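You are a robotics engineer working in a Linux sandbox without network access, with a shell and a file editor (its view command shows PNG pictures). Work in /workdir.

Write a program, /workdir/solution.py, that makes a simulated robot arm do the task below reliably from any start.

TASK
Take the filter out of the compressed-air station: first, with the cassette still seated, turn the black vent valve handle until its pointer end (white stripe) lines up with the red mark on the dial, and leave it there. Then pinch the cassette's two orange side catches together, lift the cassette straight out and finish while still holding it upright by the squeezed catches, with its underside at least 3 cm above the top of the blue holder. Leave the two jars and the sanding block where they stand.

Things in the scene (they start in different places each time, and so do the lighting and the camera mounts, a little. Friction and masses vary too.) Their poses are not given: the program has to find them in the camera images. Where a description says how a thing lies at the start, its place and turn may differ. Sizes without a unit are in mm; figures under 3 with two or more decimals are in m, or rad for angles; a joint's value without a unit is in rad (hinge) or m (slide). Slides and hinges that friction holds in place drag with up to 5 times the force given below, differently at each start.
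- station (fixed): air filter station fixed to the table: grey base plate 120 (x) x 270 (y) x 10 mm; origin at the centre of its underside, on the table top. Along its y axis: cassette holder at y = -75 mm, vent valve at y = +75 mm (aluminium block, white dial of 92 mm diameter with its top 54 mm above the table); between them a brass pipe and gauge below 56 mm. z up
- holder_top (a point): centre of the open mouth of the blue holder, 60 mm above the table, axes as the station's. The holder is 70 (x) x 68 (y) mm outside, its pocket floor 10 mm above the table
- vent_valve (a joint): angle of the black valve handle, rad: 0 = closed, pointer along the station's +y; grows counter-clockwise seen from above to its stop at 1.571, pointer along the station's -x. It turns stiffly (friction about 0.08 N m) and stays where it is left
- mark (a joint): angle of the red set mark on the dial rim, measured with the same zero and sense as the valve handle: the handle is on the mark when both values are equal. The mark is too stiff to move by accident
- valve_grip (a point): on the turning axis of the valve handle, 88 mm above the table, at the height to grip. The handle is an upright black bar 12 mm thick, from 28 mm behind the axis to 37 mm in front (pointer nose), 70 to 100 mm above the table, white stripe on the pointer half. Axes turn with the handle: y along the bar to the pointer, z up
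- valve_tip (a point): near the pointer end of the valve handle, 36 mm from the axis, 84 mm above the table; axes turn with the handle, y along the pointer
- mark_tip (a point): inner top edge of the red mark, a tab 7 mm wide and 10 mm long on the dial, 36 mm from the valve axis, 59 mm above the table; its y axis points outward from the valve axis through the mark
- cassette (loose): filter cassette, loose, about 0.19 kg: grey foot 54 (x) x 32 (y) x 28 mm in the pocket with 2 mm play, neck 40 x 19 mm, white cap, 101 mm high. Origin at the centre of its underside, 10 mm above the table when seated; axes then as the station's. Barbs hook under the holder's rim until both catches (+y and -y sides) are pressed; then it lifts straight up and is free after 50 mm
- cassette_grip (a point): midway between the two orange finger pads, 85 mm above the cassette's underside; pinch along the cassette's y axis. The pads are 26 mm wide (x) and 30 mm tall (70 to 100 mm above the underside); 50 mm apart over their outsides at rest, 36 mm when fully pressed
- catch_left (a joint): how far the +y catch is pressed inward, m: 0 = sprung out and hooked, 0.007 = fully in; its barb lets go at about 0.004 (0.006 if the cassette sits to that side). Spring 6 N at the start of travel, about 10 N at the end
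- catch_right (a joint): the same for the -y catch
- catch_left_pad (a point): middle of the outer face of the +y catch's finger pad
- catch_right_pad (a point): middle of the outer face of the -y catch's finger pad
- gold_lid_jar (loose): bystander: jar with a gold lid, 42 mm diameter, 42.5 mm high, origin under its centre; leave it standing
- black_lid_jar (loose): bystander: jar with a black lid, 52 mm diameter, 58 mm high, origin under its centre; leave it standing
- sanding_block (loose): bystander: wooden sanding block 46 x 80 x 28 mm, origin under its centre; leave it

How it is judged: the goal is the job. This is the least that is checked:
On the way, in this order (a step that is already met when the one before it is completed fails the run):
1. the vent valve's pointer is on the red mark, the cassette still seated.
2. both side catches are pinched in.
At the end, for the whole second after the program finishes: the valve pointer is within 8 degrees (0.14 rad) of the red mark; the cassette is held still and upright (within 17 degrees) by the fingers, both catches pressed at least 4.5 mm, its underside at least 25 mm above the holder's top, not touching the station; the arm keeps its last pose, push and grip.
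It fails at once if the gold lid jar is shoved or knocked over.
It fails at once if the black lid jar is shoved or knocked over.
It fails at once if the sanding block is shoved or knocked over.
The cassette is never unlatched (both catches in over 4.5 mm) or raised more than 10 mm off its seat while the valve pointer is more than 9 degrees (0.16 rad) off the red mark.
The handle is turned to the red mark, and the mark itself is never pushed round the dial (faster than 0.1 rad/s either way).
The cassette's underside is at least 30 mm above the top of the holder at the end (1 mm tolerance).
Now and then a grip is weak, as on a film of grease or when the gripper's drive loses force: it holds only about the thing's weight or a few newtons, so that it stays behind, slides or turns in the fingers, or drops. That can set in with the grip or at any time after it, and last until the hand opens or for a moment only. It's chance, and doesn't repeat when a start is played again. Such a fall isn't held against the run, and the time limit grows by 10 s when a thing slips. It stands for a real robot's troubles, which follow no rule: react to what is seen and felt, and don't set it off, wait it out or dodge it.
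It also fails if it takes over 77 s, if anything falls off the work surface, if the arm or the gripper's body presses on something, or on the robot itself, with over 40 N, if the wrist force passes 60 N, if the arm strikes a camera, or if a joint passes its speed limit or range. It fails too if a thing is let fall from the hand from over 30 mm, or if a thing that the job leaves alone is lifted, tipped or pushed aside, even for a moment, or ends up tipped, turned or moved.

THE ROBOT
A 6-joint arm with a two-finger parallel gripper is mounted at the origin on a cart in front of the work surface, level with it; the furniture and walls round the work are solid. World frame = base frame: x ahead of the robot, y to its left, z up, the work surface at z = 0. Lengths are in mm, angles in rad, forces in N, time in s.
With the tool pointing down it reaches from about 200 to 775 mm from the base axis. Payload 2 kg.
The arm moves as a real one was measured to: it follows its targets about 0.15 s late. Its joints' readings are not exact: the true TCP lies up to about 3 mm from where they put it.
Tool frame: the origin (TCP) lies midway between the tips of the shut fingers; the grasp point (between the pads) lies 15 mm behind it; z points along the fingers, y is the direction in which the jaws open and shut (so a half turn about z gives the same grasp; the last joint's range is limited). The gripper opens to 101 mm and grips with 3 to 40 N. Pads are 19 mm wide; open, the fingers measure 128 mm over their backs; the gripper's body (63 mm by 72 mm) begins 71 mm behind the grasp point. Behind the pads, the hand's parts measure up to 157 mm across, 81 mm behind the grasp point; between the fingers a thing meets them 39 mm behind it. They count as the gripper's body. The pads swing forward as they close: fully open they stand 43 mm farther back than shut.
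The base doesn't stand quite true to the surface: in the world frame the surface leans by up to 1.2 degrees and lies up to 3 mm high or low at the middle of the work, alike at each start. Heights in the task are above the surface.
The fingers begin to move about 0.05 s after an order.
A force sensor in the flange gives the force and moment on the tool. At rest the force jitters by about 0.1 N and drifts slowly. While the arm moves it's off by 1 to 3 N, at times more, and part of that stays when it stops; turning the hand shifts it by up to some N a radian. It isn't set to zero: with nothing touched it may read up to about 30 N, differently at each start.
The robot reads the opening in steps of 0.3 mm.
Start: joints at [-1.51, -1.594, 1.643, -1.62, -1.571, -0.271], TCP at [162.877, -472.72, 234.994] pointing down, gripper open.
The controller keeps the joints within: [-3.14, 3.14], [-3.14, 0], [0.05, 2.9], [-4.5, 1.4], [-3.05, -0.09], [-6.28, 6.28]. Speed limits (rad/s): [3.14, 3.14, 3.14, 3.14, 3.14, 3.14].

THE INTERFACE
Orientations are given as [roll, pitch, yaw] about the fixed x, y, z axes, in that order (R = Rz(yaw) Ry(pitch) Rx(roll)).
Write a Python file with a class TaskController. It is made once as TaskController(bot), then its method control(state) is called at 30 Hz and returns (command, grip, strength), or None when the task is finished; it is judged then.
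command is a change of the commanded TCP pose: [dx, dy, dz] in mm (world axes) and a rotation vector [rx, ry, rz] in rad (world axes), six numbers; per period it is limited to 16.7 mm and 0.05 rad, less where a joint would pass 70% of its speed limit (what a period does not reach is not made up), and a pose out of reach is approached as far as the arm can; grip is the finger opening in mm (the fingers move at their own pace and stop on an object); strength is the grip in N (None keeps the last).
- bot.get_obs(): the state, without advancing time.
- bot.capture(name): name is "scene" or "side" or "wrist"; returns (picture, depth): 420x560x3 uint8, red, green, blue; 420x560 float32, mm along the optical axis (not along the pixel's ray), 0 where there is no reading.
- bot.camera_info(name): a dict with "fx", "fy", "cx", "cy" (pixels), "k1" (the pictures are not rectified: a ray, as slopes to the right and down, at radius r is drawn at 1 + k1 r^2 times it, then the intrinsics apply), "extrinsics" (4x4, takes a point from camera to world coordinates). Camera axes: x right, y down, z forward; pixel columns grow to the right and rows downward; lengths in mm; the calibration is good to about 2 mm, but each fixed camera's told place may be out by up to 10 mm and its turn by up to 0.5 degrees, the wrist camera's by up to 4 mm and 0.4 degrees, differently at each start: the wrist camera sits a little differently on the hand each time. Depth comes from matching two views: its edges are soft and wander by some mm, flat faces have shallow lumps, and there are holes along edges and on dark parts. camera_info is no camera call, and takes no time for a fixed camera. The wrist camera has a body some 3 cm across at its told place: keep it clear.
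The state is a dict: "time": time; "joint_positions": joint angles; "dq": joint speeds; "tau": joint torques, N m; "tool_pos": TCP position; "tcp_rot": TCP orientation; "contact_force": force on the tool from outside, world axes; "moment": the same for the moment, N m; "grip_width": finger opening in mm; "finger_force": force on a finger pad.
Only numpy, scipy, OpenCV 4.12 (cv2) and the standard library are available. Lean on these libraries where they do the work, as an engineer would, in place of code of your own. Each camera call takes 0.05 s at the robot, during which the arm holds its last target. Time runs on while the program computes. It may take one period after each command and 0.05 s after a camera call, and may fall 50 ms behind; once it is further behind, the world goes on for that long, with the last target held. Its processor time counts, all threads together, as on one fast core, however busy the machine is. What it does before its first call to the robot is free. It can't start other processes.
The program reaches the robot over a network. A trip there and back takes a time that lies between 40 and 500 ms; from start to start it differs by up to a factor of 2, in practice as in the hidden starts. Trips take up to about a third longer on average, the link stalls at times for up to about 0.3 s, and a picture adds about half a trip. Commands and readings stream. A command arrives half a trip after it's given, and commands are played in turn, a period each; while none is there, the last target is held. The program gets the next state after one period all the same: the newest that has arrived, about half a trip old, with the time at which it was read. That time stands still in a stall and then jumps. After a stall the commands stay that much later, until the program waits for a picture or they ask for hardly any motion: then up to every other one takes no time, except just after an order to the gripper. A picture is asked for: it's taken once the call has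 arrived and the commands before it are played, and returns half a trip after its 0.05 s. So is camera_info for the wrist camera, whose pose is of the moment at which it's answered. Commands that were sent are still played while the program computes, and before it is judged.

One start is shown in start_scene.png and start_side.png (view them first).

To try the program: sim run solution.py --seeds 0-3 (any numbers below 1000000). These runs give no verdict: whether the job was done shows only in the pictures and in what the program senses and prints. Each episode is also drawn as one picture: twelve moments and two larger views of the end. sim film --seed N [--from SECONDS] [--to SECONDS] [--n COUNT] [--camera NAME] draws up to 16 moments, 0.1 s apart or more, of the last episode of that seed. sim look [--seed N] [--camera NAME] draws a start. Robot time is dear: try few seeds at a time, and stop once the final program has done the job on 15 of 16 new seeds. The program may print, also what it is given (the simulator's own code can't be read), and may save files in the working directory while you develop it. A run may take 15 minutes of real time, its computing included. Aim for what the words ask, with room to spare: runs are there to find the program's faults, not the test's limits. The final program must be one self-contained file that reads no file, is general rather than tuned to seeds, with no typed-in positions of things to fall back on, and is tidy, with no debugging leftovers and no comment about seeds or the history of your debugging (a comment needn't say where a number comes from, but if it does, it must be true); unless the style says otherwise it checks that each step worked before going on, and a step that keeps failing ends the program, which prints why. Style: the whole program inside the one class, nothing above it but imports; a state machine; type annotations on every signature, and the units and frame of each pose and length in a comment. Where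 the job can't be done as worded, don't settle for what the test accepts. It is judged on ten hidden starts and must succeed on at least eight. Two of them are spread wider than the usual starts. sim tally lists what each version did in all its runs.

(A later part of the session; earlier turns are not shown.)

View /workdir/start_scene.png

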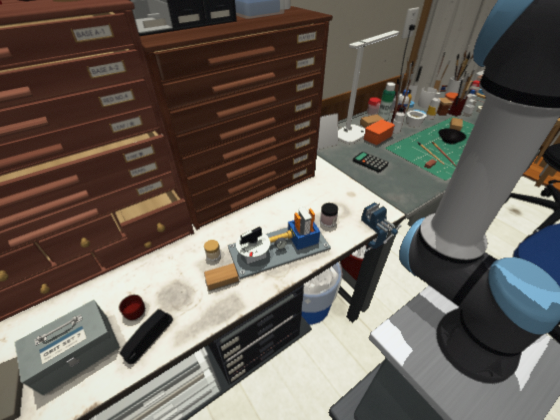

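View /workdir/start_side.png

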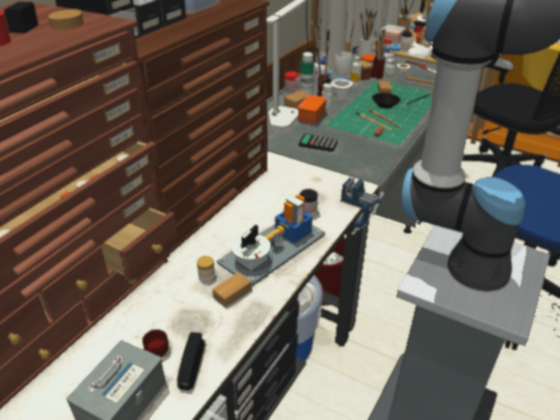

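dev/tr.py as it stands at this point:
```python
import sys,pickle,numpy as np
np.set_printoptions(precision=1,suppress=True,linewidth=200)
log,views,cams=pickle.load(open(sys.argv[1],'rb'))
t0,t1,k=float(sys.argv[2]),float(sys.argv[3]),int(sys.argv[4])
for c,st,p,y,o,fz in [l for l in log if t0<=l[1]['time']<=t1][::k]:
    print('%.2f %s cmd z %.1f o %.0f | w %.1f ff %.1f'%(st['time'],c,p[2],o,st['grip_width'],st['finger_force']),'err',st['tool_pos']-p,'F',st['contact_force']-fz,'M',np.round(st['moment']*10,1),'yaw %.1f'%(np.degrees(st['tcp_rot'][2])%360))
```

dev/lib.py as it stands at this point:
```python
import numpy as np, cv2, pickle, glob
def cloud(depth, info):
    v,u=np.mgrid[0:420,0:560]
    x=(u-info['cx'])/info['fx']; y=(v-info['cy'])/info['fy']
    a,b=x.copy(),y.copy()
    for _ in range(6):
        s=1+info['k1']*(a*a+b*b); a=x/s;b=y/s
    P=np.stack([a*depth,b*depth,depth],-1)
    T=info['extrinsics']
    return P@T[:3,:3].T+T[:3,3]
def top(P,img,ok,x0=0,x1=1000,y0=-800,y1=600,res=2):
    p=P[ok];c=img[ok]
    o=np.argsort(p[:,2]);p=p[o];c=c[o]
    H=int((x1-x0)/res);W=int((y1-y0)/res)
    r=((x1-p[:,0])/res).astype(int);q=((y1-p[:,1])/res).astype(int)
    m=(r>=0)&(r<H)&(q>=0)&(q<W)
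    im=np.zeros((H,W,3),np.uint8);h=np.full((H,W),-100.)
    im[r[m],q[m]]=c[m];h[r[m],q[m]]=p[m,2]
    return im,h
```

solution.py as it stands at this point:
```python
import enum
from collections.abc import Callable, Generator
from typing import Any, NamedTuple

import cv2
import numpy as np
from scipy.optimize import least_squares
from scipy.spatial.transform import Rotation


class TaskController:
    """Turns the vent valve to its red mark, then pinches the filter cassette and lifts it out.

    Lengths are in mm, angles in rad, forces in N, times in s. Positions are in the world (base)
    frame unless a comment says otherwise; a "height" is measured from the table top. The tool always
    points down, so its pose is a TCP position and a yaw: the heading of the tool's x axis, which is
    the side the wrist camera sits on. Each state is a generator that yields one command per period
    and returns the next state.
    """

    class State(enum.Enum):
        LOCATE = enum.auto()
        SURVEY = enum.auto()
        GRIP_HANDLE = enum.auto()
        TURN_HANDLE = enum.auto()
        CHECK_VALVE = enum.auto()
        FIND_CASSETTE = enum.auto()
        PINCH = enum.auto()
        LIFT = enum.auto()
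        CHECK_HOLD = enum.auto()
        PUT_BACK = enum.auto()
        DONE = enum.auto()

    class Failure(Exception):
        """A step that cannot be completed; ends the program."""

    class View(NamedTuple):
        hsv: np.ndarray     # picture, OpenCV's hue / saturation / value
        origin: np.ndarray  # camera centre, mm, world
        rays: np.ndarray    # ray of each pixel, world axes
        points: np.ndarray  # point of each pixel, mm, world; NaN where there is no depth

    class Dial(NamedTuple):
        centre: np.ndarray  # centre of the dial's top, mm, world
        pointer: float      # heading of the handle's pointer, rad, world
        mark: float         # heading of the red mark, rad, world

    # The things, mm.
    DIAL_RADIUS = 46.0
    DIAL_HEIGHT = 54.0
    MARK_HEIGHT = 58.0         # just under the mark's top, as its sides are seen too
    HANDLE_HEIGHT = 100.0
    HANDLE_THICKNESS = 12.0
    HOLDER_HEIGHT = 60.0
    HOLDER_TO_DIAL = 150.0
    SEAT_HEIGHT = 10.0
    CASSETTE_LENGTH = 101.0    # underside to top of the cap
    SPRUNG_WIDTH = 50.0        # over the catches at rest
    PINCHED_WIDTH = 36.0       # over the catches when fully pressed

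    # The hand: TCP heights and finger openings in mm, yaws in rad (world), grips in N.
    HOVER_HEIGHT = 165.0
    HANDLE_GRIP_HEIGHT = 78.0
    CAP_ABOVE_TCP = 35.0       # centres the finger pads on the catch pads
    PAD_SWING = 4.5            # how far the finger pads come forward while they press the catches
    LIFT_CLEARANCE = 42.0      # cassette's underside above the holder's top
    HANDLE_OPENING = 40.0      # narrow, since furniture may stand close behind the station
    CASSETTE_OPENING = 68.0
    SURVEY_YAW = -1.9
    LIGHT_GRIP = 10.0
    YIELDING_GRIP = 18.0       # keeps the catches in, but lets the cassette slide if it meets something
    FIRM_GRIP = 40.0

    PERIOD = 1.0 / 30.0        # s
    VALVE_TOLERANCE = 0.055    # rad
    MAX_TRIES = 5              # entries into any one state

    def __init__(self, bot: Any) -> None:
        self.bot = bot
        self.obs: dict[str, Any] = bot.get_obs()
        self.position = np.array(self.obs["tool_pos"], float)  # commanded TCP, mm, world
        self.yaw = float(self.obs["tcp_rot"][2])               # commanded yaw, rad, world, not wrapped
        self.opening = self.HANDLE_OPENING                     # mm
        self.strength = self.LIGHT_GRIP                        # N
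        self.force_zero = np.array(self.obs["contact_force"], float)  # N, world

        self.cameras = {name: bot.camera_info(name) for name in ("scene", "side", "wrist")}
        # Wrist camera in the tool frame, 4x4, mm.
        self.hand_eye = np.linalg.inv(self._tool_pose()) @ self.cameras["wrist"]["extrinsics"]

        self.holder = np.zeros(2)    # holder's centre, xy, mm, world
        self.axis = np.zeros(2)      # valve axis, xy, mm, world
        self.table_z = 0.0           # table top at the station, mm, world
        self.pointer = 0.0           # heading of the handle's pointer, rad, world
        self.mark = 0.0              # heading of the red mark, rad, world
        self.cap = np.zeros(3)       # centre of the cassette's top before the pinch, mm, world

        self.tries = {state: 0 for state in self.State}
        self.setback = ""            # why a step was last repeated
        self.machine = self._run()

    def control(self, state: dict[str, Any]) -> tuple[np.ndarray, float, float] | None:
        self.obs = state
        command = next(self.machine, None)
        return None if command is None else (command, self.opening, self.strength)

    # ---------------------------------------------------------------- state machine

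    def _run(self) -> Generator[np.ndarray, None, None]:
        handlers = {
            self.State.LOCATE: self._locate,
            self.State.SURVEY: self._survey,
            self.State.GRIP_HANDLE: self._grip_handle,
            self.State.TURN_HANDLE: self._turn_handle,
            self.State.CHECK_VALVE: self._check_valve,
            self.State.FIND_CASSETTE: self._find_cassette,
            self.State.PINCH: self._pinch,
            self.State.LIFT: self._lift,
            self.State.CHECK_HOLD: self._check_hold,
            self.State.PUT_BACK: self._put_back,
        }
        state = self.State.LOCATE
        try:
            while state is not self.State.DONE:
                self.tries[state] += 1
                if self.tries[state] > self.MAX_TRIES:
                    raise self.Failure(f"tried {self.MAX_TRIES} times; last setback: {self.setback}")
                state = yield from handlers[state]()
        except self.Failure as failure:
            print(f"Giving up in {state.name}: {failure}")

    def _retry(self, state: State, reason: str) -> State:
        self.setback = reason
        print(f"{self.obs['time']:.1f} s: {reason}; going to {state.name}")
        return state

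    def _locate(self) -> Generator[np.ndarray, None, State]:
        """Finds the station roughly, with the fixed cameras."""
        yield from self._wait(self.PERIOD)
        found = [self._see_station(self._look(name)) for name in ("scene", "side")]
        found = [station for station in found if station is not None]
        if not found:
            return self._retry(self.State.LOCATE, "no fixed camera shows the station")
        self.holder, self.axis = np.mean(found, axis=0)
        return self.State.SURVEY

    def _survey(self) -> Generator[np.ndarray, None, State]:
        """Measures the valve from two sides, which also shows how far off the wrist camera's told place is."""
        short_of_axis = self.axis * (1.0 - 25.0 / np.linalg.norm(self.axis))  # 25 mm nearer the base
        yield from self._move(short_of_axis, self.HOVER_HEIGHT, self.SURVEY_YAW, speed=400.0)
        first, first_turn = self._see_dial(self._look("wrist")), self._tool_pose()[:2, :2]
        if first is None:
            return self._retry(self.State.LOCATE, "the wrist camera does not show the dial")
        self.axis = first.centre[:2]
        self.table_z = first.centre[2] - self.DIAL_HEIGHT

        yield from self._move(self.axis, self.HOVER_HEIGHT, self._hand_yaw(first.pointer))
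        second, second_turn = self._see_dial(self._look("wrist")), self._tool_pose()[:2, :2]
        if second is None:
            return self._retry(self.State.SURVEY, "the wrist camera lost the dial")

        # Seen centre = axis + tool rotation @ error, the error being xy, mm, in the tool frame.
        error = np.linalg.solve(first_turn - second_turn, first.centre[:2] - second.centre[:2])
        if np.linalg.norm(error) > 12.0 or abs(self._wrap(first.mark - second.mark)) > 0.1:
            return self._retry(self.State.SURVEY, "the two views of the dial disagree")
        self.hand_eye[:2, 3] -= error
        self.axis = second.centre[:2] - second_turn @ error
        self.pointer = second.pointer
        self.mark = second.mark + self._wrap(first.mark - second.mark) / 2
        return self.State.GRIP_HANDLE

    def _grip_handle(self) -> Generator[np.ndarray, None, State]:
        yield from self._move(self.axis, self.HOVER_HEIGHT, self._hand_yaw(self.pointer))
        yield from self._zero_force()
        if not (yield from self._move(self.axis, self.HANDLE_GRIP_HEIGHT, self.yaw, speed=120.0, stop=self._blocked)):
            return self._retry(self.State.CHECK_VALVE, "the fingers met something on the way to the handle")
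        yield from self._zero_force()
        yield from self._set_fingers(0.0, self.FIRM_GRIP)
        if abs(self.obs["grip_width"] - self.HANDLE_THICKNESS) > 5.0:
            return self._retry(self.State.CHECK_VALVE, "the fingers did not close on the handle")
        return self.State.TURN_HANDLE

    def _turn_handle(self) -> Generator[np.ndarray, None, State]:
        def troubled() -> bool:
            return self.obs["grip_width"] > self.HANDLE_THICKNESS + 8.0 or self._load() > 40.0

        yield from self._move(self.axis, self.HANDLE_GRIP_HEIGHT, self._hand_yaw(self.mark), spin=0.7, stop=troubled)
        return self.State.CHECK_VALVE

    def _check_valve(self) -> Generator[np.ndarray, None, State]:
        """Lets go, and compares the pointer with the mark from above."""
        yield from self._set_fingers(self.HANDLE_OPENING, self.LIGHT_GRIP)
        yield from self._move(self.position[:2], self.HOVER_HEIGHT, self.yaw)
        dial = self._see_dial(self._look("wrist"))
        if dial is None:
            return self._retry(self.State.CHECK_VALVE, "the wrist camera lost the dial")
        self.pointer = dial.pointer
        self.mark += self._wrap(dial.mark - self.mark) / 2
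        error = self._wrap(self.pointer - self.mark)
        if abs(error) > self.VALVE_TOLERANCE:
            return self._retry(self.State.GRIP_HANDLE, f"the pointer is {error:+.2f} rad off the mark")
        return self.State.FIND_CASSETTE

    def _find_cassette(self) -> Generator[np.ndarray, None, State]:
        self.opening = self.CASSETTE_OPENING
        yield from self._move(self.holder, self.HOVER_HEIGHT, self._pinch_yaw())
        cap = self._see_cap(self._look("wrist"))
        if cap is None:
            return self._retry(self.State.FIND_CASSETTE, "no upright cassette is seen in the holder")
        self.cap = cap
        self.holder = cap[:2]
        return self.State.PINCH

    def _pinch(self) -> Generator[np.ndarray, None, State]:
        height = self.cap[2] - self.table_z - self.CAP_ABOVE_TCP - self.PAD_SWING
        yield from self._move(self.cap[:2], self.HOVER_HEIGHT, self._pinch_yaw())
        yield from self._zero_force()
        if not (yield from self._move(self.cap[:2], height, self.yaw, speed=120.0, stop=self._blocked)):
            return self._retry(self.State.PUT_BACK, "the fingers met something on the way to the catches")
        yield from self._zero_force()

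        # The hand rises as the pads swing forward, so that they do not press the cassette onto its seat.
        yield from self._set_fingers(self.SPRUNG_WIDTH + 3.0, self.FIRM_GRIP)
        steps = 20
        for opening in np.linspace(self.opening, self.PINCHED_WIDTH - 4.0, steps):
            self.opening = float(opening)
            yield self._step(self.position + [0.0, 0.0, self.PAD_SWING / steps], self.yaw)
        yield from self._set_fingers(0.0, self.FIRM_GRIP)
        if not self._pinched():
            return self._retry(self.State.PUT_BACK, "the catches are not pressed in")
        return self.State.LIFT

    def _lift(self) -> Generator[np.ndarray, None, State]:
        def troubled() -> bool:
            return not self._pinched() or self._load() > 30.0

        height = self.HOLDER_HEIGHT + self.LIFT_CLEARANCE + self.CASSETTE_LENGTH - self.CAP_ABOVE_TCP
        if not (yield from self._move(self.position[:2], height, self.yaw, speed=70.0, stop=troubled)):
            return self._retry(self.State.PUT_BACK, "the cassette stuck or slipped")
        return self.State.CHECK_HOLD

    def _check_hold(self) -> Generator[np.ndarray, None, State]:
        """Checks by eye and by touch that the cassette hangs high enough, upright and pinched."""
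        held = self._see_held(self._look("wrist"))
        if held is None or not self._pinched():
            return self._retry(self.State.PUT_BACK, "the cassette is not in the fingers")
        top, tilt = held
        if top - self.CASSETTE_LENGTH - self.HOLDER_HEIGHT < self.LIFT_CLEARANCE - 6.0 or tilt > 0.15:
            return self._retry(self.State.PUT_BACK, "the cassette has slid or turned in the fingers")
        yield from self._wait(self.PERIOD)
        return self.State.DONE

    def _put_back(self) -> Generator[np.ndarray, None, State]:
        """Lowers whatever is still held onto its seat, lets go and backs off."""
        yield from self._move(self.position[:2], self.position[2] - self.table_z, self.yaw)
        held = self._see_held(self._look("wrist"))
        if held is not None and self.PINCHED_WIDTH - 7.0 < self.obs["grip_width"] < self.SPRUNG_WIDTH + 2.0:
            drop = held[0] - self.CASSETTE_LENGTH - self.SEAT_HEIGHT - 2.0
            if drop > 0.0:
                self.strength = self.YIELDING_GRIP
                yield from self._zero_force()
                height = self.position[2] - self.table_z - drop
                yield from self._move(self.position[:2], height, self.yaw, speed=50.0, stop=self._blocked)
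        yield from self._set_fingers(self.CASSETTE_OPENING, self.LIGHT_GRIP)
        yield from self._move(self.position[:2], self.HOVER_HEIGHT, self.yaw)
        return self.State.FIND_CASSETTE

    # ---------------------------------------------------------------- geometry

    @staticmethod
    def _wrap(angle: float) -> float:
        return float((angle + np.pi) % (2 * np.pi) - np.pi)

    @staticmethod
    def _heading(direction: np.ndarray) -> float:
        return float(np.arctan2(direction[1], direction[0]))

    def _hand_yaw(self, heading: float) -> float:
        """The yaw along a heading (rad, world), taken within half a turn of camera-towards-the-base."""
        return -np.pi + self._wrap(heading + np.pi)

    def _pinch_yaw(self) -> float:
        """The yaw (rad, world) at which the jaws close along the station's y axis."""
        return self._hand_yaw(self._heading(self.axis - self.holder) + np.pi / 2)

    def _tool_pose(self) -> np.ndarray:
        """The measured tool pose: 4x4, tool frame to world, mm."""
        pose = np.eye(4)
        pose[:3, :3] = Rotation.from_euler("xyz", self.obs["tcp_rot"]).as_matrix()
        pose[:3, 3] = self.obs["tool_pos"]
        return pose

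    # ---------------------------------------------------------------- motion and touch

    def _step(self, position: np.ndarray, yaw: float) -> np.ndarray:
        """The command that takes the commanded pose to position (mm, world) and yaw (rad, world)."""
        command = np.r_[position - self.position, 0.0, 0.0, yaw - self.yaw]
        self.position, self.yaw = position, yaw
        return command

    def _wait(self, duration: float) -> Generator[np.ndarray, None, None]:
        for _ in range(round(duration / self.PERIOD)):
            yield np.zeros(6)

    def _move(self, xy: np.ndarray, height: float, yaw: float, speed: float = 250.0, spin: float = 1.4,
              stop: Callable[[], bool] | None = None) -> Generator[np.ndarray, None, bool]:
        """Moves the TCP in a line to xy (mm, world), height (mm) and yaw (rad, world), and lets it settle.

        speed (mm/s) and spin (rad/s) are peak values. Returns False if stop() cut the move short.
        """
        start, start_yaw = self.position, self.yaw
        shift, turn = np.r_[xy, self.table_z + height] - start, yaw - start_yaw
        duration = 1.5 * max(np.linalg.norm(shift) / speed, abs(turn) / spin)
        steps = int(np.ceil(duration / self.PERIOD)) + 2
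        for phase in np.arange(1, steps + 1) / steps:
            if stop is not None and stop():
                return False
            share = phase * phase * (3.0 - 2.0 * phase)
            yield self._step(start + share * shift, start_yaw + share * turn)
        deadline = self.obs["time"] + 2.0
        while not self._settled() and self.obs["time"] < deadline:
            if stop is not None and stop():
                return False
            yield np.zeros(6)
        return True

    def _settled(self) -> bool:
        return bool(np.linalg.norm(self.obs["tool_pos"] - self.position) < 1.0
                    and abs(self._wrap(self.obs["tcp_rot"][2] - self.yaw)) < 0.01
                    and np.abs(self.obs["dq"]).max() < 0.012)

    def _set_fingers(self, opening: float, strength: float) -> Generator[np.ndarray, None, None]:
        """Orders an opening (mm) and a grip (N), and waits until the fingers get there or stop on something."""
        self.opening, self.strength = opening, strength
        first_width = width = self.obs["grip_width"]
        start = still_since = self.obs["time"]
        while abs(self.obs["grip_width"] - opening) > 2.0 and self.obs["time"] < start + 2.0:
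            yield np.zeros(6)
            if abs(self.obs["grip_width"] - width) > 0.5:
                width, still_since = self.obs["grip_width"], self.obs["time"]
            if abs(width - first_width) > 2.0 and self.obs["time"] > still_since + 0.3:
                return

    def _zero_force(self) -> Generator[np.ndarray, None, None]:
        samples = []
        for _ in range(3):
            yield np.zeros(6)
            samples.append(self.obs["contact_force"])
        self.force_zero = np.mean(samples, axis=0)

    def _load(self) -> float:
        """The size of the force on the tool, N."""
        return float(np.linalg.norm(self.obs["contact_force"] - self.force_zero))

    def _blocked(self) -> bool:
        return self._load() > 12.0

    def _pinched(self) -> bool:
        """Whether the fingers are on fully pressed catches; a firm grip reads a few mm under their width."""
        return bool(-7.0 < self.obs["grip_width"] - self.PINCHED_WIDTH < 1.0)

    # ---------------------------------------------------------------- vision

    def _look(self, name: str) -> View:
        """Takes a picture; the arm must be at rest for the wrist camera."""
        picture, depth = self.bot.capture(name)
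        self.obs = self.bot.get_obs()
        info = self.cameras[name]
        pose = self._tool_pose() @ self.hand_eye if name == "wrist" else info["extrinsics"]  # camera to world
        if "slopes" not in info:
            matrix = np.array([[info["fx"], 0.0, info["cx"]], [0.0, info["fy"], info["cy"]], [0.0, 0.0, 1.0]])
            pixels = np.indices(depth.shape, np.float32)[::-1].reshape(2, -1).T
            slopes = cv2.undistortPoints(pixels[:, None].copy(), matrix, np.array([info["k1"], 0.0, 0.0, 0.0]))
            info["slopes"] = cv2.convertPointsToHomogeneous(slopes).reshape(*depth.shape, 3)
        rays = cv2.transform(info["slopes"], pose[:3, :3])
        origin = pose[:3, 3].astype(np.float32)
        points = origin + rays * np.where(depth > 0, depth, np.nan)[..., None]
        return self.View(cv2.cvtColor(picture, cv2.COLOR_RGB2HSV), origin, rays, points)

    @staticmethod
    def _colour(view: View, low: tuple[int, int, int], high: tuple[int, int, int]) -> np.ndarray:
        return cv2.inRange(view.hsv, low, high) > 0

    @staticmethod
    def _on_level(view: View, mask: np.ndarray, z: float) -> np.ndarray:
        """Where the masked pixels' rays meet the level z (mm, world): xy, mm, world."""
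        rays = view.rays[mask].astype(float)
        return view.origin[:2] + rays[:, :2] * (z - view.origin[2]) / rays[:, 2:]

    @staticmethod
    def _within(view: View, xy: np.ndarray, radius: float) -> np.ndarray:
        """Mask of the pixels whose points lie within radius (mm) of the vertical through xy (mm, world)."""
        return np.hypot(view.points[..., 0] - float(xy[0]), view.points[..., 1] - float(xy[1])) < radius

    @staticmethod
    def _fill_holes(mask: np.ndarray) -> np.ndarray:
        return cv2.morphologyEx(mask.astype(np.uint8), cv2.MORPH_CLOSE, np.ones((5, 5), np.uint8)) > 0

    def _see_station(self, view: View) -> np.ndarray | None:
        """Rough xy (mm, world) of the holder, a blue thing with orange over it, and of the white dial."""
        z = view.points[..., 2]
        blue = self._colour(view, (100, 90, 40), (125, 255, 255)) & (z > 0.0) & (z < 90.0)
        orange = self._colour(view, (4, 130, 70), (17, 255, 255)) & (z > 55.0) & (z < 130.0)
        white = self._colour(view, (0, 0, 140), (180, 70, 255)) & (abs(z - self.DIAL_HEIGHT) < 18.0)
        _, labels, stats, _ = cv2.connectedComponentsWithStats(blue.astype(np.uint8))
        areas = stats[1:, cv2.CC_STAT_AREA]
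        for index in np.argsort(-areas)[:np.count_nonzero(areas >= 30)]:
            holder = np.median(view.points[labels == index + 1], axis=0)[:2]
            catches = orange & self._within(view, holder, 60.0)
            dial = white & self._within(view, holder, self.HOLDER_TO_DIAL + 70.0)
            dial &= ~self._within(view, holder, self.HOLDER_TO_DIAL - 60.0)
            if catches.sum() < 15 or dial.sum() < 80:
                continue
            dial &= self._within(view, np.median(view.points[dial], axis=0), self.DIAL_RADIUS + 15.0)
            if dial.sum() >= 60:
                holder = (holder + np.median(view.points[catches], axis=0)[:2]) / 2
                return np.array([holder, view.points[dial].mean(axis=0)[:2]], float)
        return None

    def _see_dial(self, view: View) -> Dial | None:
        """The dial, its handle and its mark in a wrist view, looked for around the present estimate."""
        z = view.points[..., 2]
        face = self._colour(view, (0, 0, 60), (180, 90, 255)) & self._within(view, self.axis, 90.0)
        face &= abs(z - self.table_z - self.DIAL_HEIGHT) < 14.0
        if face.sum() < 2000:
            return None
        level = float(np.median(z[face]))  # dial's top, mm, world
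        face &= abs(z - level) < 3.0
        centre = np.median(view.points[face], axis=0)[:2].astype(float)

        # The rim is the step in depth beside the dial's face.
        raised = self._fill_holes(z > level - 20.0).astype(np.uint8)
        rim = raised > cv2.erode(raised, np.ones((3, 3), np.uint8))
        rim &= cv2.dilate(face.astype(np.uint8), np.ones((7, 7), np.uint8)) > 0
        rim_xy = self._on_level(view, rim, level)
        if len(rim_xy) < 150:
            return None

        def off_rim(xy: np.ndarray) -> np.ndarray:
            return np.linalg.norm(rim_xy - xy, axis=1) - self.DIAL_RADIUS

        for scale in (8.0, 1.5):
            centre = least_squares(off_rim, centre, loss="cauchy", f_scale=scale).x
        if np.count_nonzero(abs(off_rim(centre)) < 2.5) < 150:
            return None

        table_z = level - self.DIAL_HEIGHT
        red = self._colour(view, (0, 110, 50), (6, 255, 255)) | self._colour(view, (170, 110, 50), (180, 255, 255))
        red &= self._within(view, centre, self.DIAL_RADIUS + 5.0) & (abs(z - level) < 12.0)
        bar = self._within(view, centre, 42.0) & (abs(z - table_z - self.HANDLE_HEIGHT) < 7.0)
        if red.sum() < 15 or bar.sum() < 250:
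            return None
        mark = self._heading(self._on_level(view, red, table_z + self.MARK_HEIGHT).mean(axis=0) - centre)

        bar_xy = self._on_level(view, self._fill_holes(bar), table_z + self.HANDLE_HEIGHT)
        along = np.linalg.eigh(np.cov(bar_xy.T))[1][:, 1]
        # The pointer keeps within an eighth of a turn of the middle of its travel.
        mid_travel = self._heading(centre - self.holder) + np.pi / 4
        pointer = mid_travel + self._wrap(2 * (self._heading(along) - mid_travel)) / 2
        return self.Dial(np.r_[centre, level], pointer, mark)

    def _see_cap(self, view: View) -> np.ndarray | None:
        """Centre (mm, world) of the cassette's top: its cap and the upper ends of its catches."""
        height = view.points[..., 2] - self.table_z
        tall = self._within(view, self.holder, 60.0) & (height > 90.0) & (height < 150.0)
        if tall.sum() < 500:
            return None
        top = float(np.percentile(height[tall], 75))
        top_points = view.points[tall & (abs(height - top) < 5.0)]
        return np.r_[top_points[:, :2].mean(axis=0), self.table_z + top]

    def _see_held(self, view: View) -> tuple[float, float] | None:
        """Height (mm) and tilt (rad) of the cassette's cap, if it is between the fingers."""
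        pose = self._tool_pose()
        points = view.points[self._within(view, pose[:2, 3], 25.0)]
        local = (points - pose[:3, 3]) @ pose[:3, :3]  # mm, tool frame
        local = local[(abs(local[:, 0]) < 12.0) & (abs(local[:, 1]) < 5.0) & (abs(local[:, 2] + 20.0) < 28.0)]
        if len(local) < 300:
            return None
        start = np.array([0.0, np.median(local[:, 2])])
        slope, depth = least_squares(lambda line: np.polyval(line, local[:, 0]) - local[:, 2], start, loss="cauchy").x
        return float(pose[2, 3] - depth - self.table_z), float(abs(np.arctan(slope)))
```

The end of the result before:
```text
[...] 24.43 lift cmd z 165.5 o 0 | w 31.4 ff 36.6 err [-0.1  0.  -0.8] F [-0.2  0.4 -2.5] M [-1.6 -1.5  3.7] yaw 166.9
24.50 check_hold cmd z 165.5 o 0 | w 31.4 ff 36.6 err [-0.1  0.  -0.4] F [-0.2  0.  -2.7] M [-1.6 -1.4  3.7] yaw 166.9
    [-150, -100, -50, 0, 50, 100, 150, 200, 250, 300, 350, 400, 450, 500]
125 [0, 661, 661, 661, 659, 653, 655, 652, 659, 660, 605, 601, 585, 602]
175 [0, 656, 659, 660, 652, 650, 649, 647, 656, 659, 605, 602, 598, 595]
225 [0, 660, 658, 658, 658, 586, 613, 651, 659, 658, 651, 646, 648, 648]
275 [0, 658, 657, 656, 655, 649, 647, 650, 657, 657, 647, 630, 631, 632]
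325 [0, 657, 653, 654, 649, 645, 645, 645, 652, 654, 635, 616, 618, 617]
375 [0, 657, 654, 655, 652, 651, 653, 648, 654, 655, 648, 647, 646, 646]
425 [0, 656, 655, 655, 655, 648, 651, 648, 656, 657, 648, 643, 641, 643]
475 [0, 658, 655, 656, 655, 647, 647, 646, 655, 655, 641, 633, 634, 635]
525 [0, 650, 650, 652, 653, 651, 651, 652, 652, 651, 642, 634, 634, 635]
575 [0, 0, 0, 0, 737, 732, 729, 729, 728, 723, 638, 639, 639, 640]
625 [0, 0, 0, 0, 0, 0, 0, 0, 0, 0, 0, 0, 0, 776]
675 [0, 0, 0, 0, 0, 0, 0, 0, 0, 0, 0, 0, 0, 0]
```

```bash
cd /workdir; python3 - <<'E'
s=open('solution.py').read()
a=s.index('    def _check_hold(self)'); b=s.index('    def _put_back(self)')
s=s[:a]+'''    def _check_hold(self) -> Generator[np.ndarray, None, State]:
        """Checks by eye and by touch that the cassette hangs high enough, upright, still and pinched."""
        tops = []
        for _ in range(2):
            held = self._see_held(self._look("wrist"))
            yield from self._wait(0.1)
            if held is None or not self._pinched():
                return self._retry(self.State.PUT_BACK, "the catches are no longer pinched")
            top, tilt = held
            if top - self.CASSETTE_LENGTH - self.HOLDER_HEIGHT < self.LIFT_CLEARANCE - 4.0 or tilt > 0.2:
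                return self._retry(self.State.PUT_BACK, "the cassette has slid or turned in the fingers")
            tops.append(top)
        if tops[0] - tops[1] > 1.0:
            return self._retry(self.State.PUT_BACK, "the cassette is creeping down")
        return self.State.DONE

'''+s[b:]
s=s.replace('self.PINCHED_WIDTH - 7.0 < self.obs["grip_width"] < self.SPRUNG_WIDTH + 2.0','10.0 < self.obs["grip_width"] < self.SPRUNG_WIDTH + 2.0')
s=s.replace('LIFT_CLEARANCE = 42.0','LIFT_CLEARANCE = 41.0')
open('solution.py','w').write(s)
E
cat > dev/inj.py <<'E'

_Dbg = TaskController
class TaskController(_Dbg):
    fs=0; t0=None
    def control(s,st):
        r=super().control(st)
        if r is None: return r
        c,o,f=r
        if s.fs==0 and TRIG(s): s.fs=1; s.t0=len(s.log); print('INJECT',st['time'])
        if s.fs==1:
            if (len(s.log)-s.t0)/30>DUR or o>35: s.fs=2
            else: o,f=ACT(o,f)
        return c,o,f
E
mk(){ cat solution.py dev/hook.py dev/inj.py > dev/i$1.py; echo "TRIG=lambda s: $2
DUR=$3
ACT=lambda o,f: $4" >> dev/i$1.py; }
mk A "s.cur=='lift' and s.position[2]>115" 99 "(o,3)"
mk B "s.cur=='check_hold'" 99 "(o,3)"
mk C "s.cur=='turn_handle'" 99 "(o,3)"
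mk D "s.cur=='lift' and s.position[2]>150" 0.2 "(o,3)"
rm dev/log_*; n=12; for m in A B C D; do sim run dev/i$m.py --seeds $n > dev/o$m.txt 2>&1 & n=$((n+1)); done; wait; tail -n 60 dev/o?.txt
```

```text
==> dev/oA.txt <==
seed 12: ran (32.64 s)
  peaks (forces smoothed over 0.04 s; joint_speed as a share of its limit): {'wrist_N': 18.66, 'joint_speed': 0.51}
  printed:
        _see_station [[452.3 158.1] [428.2 288.3]]
        _see_station [[461.1 162.9] [438.3 294.3]]
      0.6 locate w=64.4 ff=0.0 peak=0.2
        _see_dial [434.6 280.7  55. ] ptr 118.9 mark 171.5 hand 251.1
        _see_dial [433.7 285.4  55.2] ptr 121.9 mark 170.5 hand 118.9
      7.6 survey w=40.1 ff=0.0 peak=2.6
      10.7 grip_handle w=10.6 ff=35.1 peak=5.6
      13.1 turn_handle w=10.6 ff=35.0 peak=5.0
        _see_dial [434.9 282.8  55.2] ptr 170.3 mark 170.5 hand 171.0
      14.8 check_valve w=40.1 ff=0.0 peak=4.3
        _see_cap [465.1 136.8 112.2]
      16.4 find_cassette w=68.1 ff=0.0 peak=2.9
      20.4 pinch w=31.7 ff=34.1 peak=25.8
    INJECT 21.3167
    21.5 s: the cassette stuck or slipped; going to PUT_BACK
      21.5 lift w=38.6 ff=8.5 peak=10.6
        _see_held (143.22671668683734, 0.016322104273879826)
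      24.9 put_back w=68.1 ff=0.0 peak=12.7
        _see_cap [465.4 137.2 132. ]
      25.3 find_cassette w=68.1 ff=0.0 peak=2.1
      28.6 pinch w=30.8 ff=38.9 peak=9.3
      30.5 lift w=30.8 ff=38.9 peak=3.5
        _see_held (200.77665253024412, 0.0012527514568641638)
        _see_held (200.73855550621076, 0.0006509640018919523)
      31.2 check_hold w=30.8 ff=38.9 peak=3.3
    LOG /workdir/dev/log_1799214839134757.pkl
seed 12 drawn, picture: /workdir/pics/film_22_12.png
1 run

==> dev/oB.txt <==
seed 13: ran (33.93 s, 0.05 s of it while the program computed)
  peaks (forces smoothed over 0.04 s; joint_speed as a share of its limit): {'wrist_N': 20.48, 'joint_speed': 0.52}
  printed:
        _see_station [[403.  123.2] [414.8 254.8]]
        _see_station [[407.9 119. ] [421.2 253.9]]
      0.6 locate w=64.4 ff=0.0 peak=0.1
        _see_dial [425.8 249.5  53.6] ptr 101.5 mark 156.4 hand 251.1
        _see_dial [431.5 252.7  54. ] ptr 100.5 mark 155.9 hand 101.5
      7.9 survey w=40.1 ff=0.0 peak=5.1
      10.9 grip_handle w=10.6 ff=34.5 peak=5.5
      13.5 turn_handle w=10.6 ff=34.5 peak=5.0
        _see_dial [428.9 250.2  54. ] ptr 155.4 mark 156.1 hand 156.1
      15.2 check_valve w=40.1 ff=0.0 peak=4.5
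        _see_cap [419.2 100.8 110.3]
      16.8 find_cassette w=68.1 ff=0.0 peak=3.6
      21.1 pinch w=31.7 ff=34.0 peak=26.0
      23.6 lift w=31.1 ff=36.5 peak=11.6
        _see_held (201.46173297332672, 0.006766617211165994)
    INJECT 23.6083
        _see_held (192.76085345700432, 0.002734034703274846)
    24.4 s: the catches are no longer pinched; going to PUT_BACK
      24.4 check_hold w=11.2 ff=0.0 peak=3.4
        _see_held (199.7564080941334, 0.2672367272899765)
      25.9 put_back w=68.1 ff=0.0 peak=1.3
        _see_cap [419.9 102.6 130.5]
      26.3 find_cassette w=68.1 ff=0.0 peak=0.5
      29.9 pinch w=30.8 ff=39.0 peak=8.0
      31.8 lift w=30.8 ff=39.0 peak=4.5
        _see_held (201.15039387857615, 0.009944439803815654)
        _see_held (201.12290057320016, 0.00021187107973967656)
      32.5 check_hold w=30.8 ff=39.0 peak=3.6
    LOG /workdir/dev/log_1799214839038094.pkl
seed 13 drawn, picture: /workdir/pics/film_20_13.png
1 run

==> dev/oC.txt <==
seed 14: ran (30.99 s)
  peaks (forces smoothed over 0.04 s; joint_speed as a share of its limit): {'wrist_N': 14.78, 'joint_speed': 0.44}
  printed:
        _see_station [[541.8 -34.6] [515.2 105.3]]
        _see_station [[549.5 -25.6] [528.3 104.1]]
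      0.6 locate w=68.1 ff=0.0 peak=0.1
        _see_dial [524.9  92.3  51. ] ptr 111.5 mark 177.9 hand 251.1
        _see_dial [527.1  91.   51.1] ptr 112.3 mark 177.8 hand 111.5
      7.2 survey w=40.1 ff=0.0 peak=2.2
      10.2 grip_handle w=10.9 ff=34.6 peak=10.1
    INJECT 10.15
      11.4 turn_handle w=20.5 ff=10.1 peak=5.8
        _see_dial [525.5  91.   51.1] ptr 119.4 mark 177.9 hand 145.0
    13.1 s: the pointer is -1.02 rad off the mark; going to GRIP_HANDLE
      13.1 check_valve w=40.1 ff=0.0 peak=6.2
      16.6 grip_handle w=10.9 ff=34.6 peak=10.7
      19.3 turn_handle w=10.9 ff=34.8 peak=7.1
        _see_dial [525.7  91.1  51. ] ptr 176.6 mark 178.1 hand 177.9
      21.0 check_valve w=40.1 ff=0.0 peak=6.7
        _see_cap [555.9 -55.4 108.5]
      22.6 find_cassette w=68.1 ff=0.0 peak=1.6
      26.6 pinch w=31.7 ff=34.5 peak=14.6
      28.9 lift w=31.4 ff=36.6 peak=7.9
        _see_held (201.62112373967022, 0.0017695597327216097)
        _see_held (201.58649092490248, 0.004127685827662589)
      29.6 check_hold w=31.4 ff=36.6 peak=3.4
    LOG /workdir/dev/log_1799214838787783.pkl
seed 14 drawn, picture: /workdir/pics/film_21_14.png
1 run

==> dev/oD.txt <==
seed 15: ran (32.72 s)
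  peaks (forces smoothed over 0.04 s; joint_speed as a share of its limit): {'wrist_N': 18.49, 'joint_speed': 0.45}
  printed:
        _see_station [[473.8  76.3] [519.3 206.5]]
        _see_station [[480.3  82.7] [526.  215. ]]
      0.5 locate w=74.3 ff=0.0 peak=0.1
        _see_dial [536.7 202.9  55.1] ptr 78.7 mark 149.8 hand 251.1
        _see_dial [530.2 207.4  55.3] ptr 80.6 mark 149.8 hand 78.7
      8.2 survey w=40.1 ff=0.0 peak=4.5
      11.2 grip_handle w=10.6 ff=35.3 peak=7.3
      14.2 turn_handle w=10.6 ff=35.0 peak=4.8
        _see_dial [533.8 205.2  55.2] ptr 149.5 mark 150.2 hand 149.8
      15.9 check_valve w=40.1 ff=0.0 peak=5.9
        _see_cap [490.9  61.8 111.8]
      17.4 find_cassette w=68.1 ff=0.0 peak=3.4
      21.4 pinch w=31.7 ff=34.1 peak=17.7
    INJECT 22.8833
    23.1 s: the cassette stuck or slipped; going to PUT_BACK
      23.1 lift w=49.1 ff=5.6 peak=10.7
        _see_held (189.3362937431086, 0.19997877022503804)
      24.9 put_back w=68.1 ff=0.0 peak=3.7
        _see_cap [490.2  60.7 131.7]
      25.2 find_cassette w=68.1 ff=0.0 peak=1.0
      28.7 pinch w=30.8 ff=38.9 peak=7.7
      30.7 lift w=30.8 ff=38.9 peak=3.6
        _see_held (200.90284576110193, 0.004485380548169892)
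        _see_held (200.9554394325583, 0.010042751238637206)
      31.3 check_hold w=30.8 ff=38.9 peak=3.1
    LOG /workdir/dev/log_1799214839248160.pkl
seed 15 drawn, picture: /workdir/pics/film_19_15.png
1 run
```

```bash
cd /workdir/dev; python3 tr.py log_1799214839038094.pkl 23.5 26 2;  python3 tr.py log_1799214839248160.pkl 22.8 25 2; python3 -c "
from lib import *
r=[]
for f in ['log_1799214839134757.pkl','log_1799214839038094.pkl','log_1799214839248160.pkl']:
    log,views,c=pickle.load(open(f,'rb'))
    r.append(np.hstack([cv2.resize(v[1][0][90:330,200:420],None,fx=1.6,fy=1.6,interpolation=cv2.INTER_CUBIC) for v in views[-5:-1]]))
cv2.imwrite('a.png',np.vstack(r)[...,::-1])"; cd ..; sim film --seed 13 --from 23.5 --to 25 --n 12 --camera side
```

View /workdir/dev/a.png

```text
23.51 lift cmd z 166.6 o 0 | w 31.1 ff 36.6 err [-0.1 -0.  -1.2] F [-0.1  0.2 -2.8] M [-0.  -1.5  7. ] yaw 176.2
23.57 lift cmd z 166.6 o 0 | w 31.1 ff 36.6 err [-0.1 -0.  -0.6] F [-0.1  0.1 -3.2] M [-0.1 -1.5  7.1] yaw 176.2
24.00 check_hold cmd z 166.6 o 0 | w 31.1 ff 36.5 err [-0.2 -0.  -0.2] F [-0.1 -0.2 -3.3] M [-0.1 -1.5  6.9] yaw 176.2
24.07 check_hold cmd z 166.6 o 0 | w 31.1 ff 36.5 err [-0.2 -0.  -0.2] F [-0.1 -0.1 -3.2] M [ 0.1 -1.4  7. ] yaw 176.2
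24.40 check_hold cmd z 166.6 o 0 | w 18.0 ff 0.0 err [-0. -0. -0.] F [-0.3  0.1 -1. ] M [-0.  -1.4  7. ] yaw 176.2
24.47 put_back cmd z 166.6 o 0 | w 4.4 ff 0.0 err [ 0. -0.  0.] F [-0.4 -0.1 -1.1] M [-0.  -1.3  6.9] yaw 176.2
24.79 put_back cmd z 166.6 o 68 | w -0.0 ff 0.0 err [-0. -0. -0.] F [-0.3 -0.1 -1.1] M [-0.  -1.4  6.9] yaw 176.2
24.86 put_back cmd z 166.6 o 68 | w -0.0 ff 0.0 err [-0. -0.  0.] F [-0.5 -0.2 -1. ] M [-0.  -1.6  7. ] yaw 176.2
24.93 put_back cmd z 166.6 o 68 | w -0.0 ff 0.0 err [-0. -0. -0.] F [-0.4 -0.2 -1.1] M [ 0.1 -1.4  7.1] yaw 176.2
24.99 put_back cmd z 166.6 o 68 | w 5.0 ff 0.0 err [-0. -0.  0.] F [-0.6 -0.  -0.9] M [ 0.1 -1.5  6.9] yaw 176.2
25.06 put_back cmd z 166.6 o 68 | w 13.4 ff 0.0 err [ 0. -0.  0.] F [-0.2 -0.2 -1.2] M [-0.  -1.5  6.9] yaw 176.2
25.12 put_back cmd z 166.6 o 68 | w 22.1 ff 0.0 err [ 0. -0.  0.] F [-0.2 -0.2 -1.1] M [-0.1 -1.6  7. ] yaw 176.2
25.19 put_back cmd z 166.6 o 68 | w 30.5 ff 0.0 err [-0. -0.  0.] F [-0.1 -0.2 -0.9] M [ 0.  -1.5  7. ] yaw 176.2
25.26 put_back cmd z 166.6 o 68 | w 38.9 ff 0.0 err [-0. -0.  0.] F [-0.3 -0.1 -1.2] M [-0.  -1.4  7. ] yaw 176.2
25.32 put_back cmd z 166.6 o 68 | w 47.3 ff 0.0 err [-0. -0.  0.] F [-0.1 -0.3 -1. ] M [-0.  -1.3  6.9] yaw 176.2
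25.39 put_back cmd z 166.6 o 68 | w 55.7 ff 0.0 err [-0. -0.  0.] F [-0.3 -0.2 -1. ] M [-0.  -1.3  6.8] yaw 176.2
25.45 put_back cmd z 166.6 o 68 | w 63.1 ff 0.0 err [-0. -0.  0.] F [-0.4 -0.1 -0.9] M [-0.1 -1.3  7. ] yaw 176.2
25.52 put_back cmd z 165.1 o 68 | w 67.8 ff 0.0 err [-0.  -0.   1.5] F [-0.3 -0.3 -1.1] M [-0.  -1.5  7. ] yaw 176.2
25.59 put_back cmd z 164.6 o 68 | w 68.1 ff 0.0 err [-0. -0.  2.] F [-0.1 -0.5 -1.1] M [ 0.1 -1.6  6.8] yaw 176.2
25.66 put_back cmd z 164.6 o 68 | w 68.1 ff 0.0 err [-0. -0.  2.] F [-0.3 -0.3 -0.8] M [-0.1 -1.5  7. ] yaw 176.2
25.73 put_back cmd z 164.6 o 68 | w 68.1 ff 0.0 err [-0.  -0.   1.9] F [-0.1 -0.1 -0.8] M [ 0.  -1.6  7. ] yaw 176.2
25.79 put_back cmd z 164.6 o 68 | w 68.1 ff 0.0 err [-0.  -0.   1.3] F [-0.2 -0.1 -0.7] M [-0.1 -1.7  6.9] yaw 176.2
25.86 put_back cmd z 164.6 o 68 | w 68.1 ff 0.0 err [-0.   0.   0.6] F [ 0.  -0.  -0.4] M [ 0.1 -1.7  7. ] yaw 176.2
25.93 find_cassette cmd z 164.6 o 68 | w 68.1 ff 0.0 err [-0.  -0.   0.2] F [-0.1 -0.  -0.5] M [-0.2 -1.6  7. ] yaw 176.2
25.99 pinch cmd z 164.6 o 68 | w 68.1 ff 0.0 err [-0.2 -0.5  0.1] F [-0.2  0.2 -0.4] M [ 0.1 -1.8  7.1] yaw 176.2
22.82 lift cmd z 147.1 o 0 | w 31.1 ff 36.5 err [ -0.1   0.  -19.4] F [ 0.6  0.4 -2.3] M [0.8 1.  1.3] yaw 163.4
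22.88 lift cmd z 150.8 o 0 | w 31.1 ff 36.5 err [ -0.1  -0.  -18.8] F [-0.   0.3 -2.9] M [1.  0.9 1.2] yaw 163.4
22.95 lift cmd z 154.3 o 0 | w 31.1 ff 36.5 err [ -0.    0.  -17.9] F [ 0.4  0.3 -2.3] M [0.8 1.  1.2] yaw 163.4
23.02 lift cmd z 157.5 o 0 | w 31.1 ff 36.5 err [ -0.   -0.  -16.9] F [ 0.1  0.7 -2.3] M [0.9 0.9 1.2] yaw 163.4
23.08 put_back cmd z 157.5 o 0 | w 60.0 ff 0.0 err [ -0.    0.  -12.8] F [0.2 0.3 0.2] M [0.9 0.8 1.3] yaw 163.4
23.15 put_back cmd z 157.5 o 0 | w 50.4 ff 0.5 err [ 0.1  0.  -8.8] F [ 0.4  0.1 -1.7] M [1.7 0.3 1.3] yaw 163.4
23.22 put_back cmd z 157.5 o 0 | w 38.3 ff 0.0 err [ 0.1  0.  -5.3] F [-0.3  0.5 -0.8] M [0.7 0.8 1.3] yaw 163.4
23.28 put_back cmd z 157.5 o 0 | w 25.2 ff 0.0 err [ 0.1  0.  -2.4] F [-0.2 -0.2 -0.4] M [0.9 1.  1.2] yaw 163.4
23.35 put_back cmd z 157.5 o 0 | w 11.8 ff 0.0 err [ 0.1 -0.  -0.9] F [-0.4  0.2 -1.2] M [0.8 0.9 1.2] yaw 163.4
23.42 put_back cmd z 157.5 o 0 | w 0.6 ff 0.0 err [ 0.  -0.  -0.4] F [-0.4  0.1 -1. ] M [0.7 0.7 1.2] yaw 163.4
23.71 put_back cmd z 157.5 o 68 | w -0.0 ff 0.0 err [ 0.  0. -0.] F [-0.1 -0.1 -0.8] M [0.8 0.7 1.3] yaw 163.4
23.77 put_back cmd z 157.5 o 68 | w -0.0 ff 0.0 err [-0.  0. -0.] F [-0.2 -0.1 -1.1] M [0.9 0.8 1.3] yaw 163.4
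23.85 put_back cmd z 157.5 o 68 | w 0.3 ff 0.0 err [-0. -0. -0.] F [-0.1 -0.2 -1.1] M [0.8 0.8 1.3] yaw 163.4
23.92 put_back cmd z 157.5 o 68 | w 8.1 ff 0.0 err [-0.  0. -0.] F [-0.2 -0.1 -1.1] M [0.9 0.6 1.3] yaw 163.4
23.98 put_back cmd z 157.5 o 68 | w 16.8 ff 0.0 err [ 0. -0.  0.] F [-0.  -0.2 -0.9] M [0.9 0.8 1.4] yaw 163.4
24.05 put_back cmd z 157.5 o 68 | w 25.2 ff 0.0 err [-0.  0. -0.] F [-0.2 -0.1 -0.9] M [0.9 0.8 1.2] yaw 163.4
24.12 put_back cmd z 157.5 o 68 | w 33.6 ff 0.0 err [ 0.  0. -0.] F [-0.1 -0.3 -1.2] M [0.8 0.8 1.3] yaw 163.4
24.18 put_back cmd z 157.5 o 68 | w 42.0 ff 0.0 err [-0.  0. -0.] F [-0.2 -0.2 -0.9] M [0.8 0.8 1.2] yaw 163.4
24.24 put_back cmd z 157.5 o 68 | w 49.4 ff 0.0 err [ 0. -0.  0.] F [-0.3  0.  -1. ] M [0.8 0.8 1.3] yaw 163.4
24.32 put_back cmd z 157.5 o 68 | w 59.1 ff 0.0 err [0. 0. 0.] F [-0.1 -0.2 -0.9] M [0.8 0.8 1.4] yaw 163.4
24.38 put_back cmd z 158.8 o 68 | w 67.2 ff 0.0 err [-0.   0.  -1.4] F [-0.2 -0.2 -0.7] M [1.  0.8 1.4] yaw 163.4
24.45 put_back cmd z 164.8 o 68 | w 68.1 ff 0.0 err [ 0.   0.  -7.3] F [-0.1 -0.3 -1.2] M [0.7 0.8 1.3] yaw 163.4
24.51 put_back cmd z 166.1 o 68 | w 68.1 ff 0.0 err [ 0.  -0.  -8.7] F [-0.1 -0.1 -1.2] M [0.8 0.8 1.4] yaw 163.4
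24.58 put_back cmd z 166.1 o 68 | w 68.1 ff 0.0 err [-0.1  0.  -8.3] F [ 0. -0. -2.] M [0.9 0.7 1.2] yaw 163.4
24.65 put_back cmd z 166.1 o 68 | w 68.1 ff 0.0 err [-0.2  0.  -6. ] F [ 0.1  0.  -1.1] M [0.9 1.  1.2] yaw 163.4
24.72 put_back cmd z 166.1 o 68 | w 68.1 ff 0.0 err [ 0.1 -0.  -2.8] F [ 0.6 -0.1 -0.7] M [0.7 0.8 1.3] yaw 163.4
24.78 put_back cmd z 166.1 o 68 | w 68.1 ff 0.0 err [ 0.1 -0.  -1.1] F [-0.2 -0.3 -0.7] M [0.8 0.7 1.3] yaw 163.4
24.85 put_back cmd z 166.1 o 68 | w 68.1 ff 0.0 err [ 0.1  0.  -0.4] F [ 0.1 -0.2 -0.7] M [0.9 0.8 1.3] yaw 163.4
24.92 find_cassette cmd z 166.1 o 68 | w 68.1 ff 0.0 err [ 0.1 -0.  -0.2] F [ 0.4 -0.2 -0.8] M [0.9 0.9 1.2] yaw 163.4
24.98 pinch cmd z 166.1 o 68 | w 68.1 ff 0.0 err [ 0.2  0.3 -0.1] F [ 0.2 -0.1 -1.1] M [0.9 0.8 1.4] yaw 163.4
picture: /workdir/pics/part_0_13.png
```

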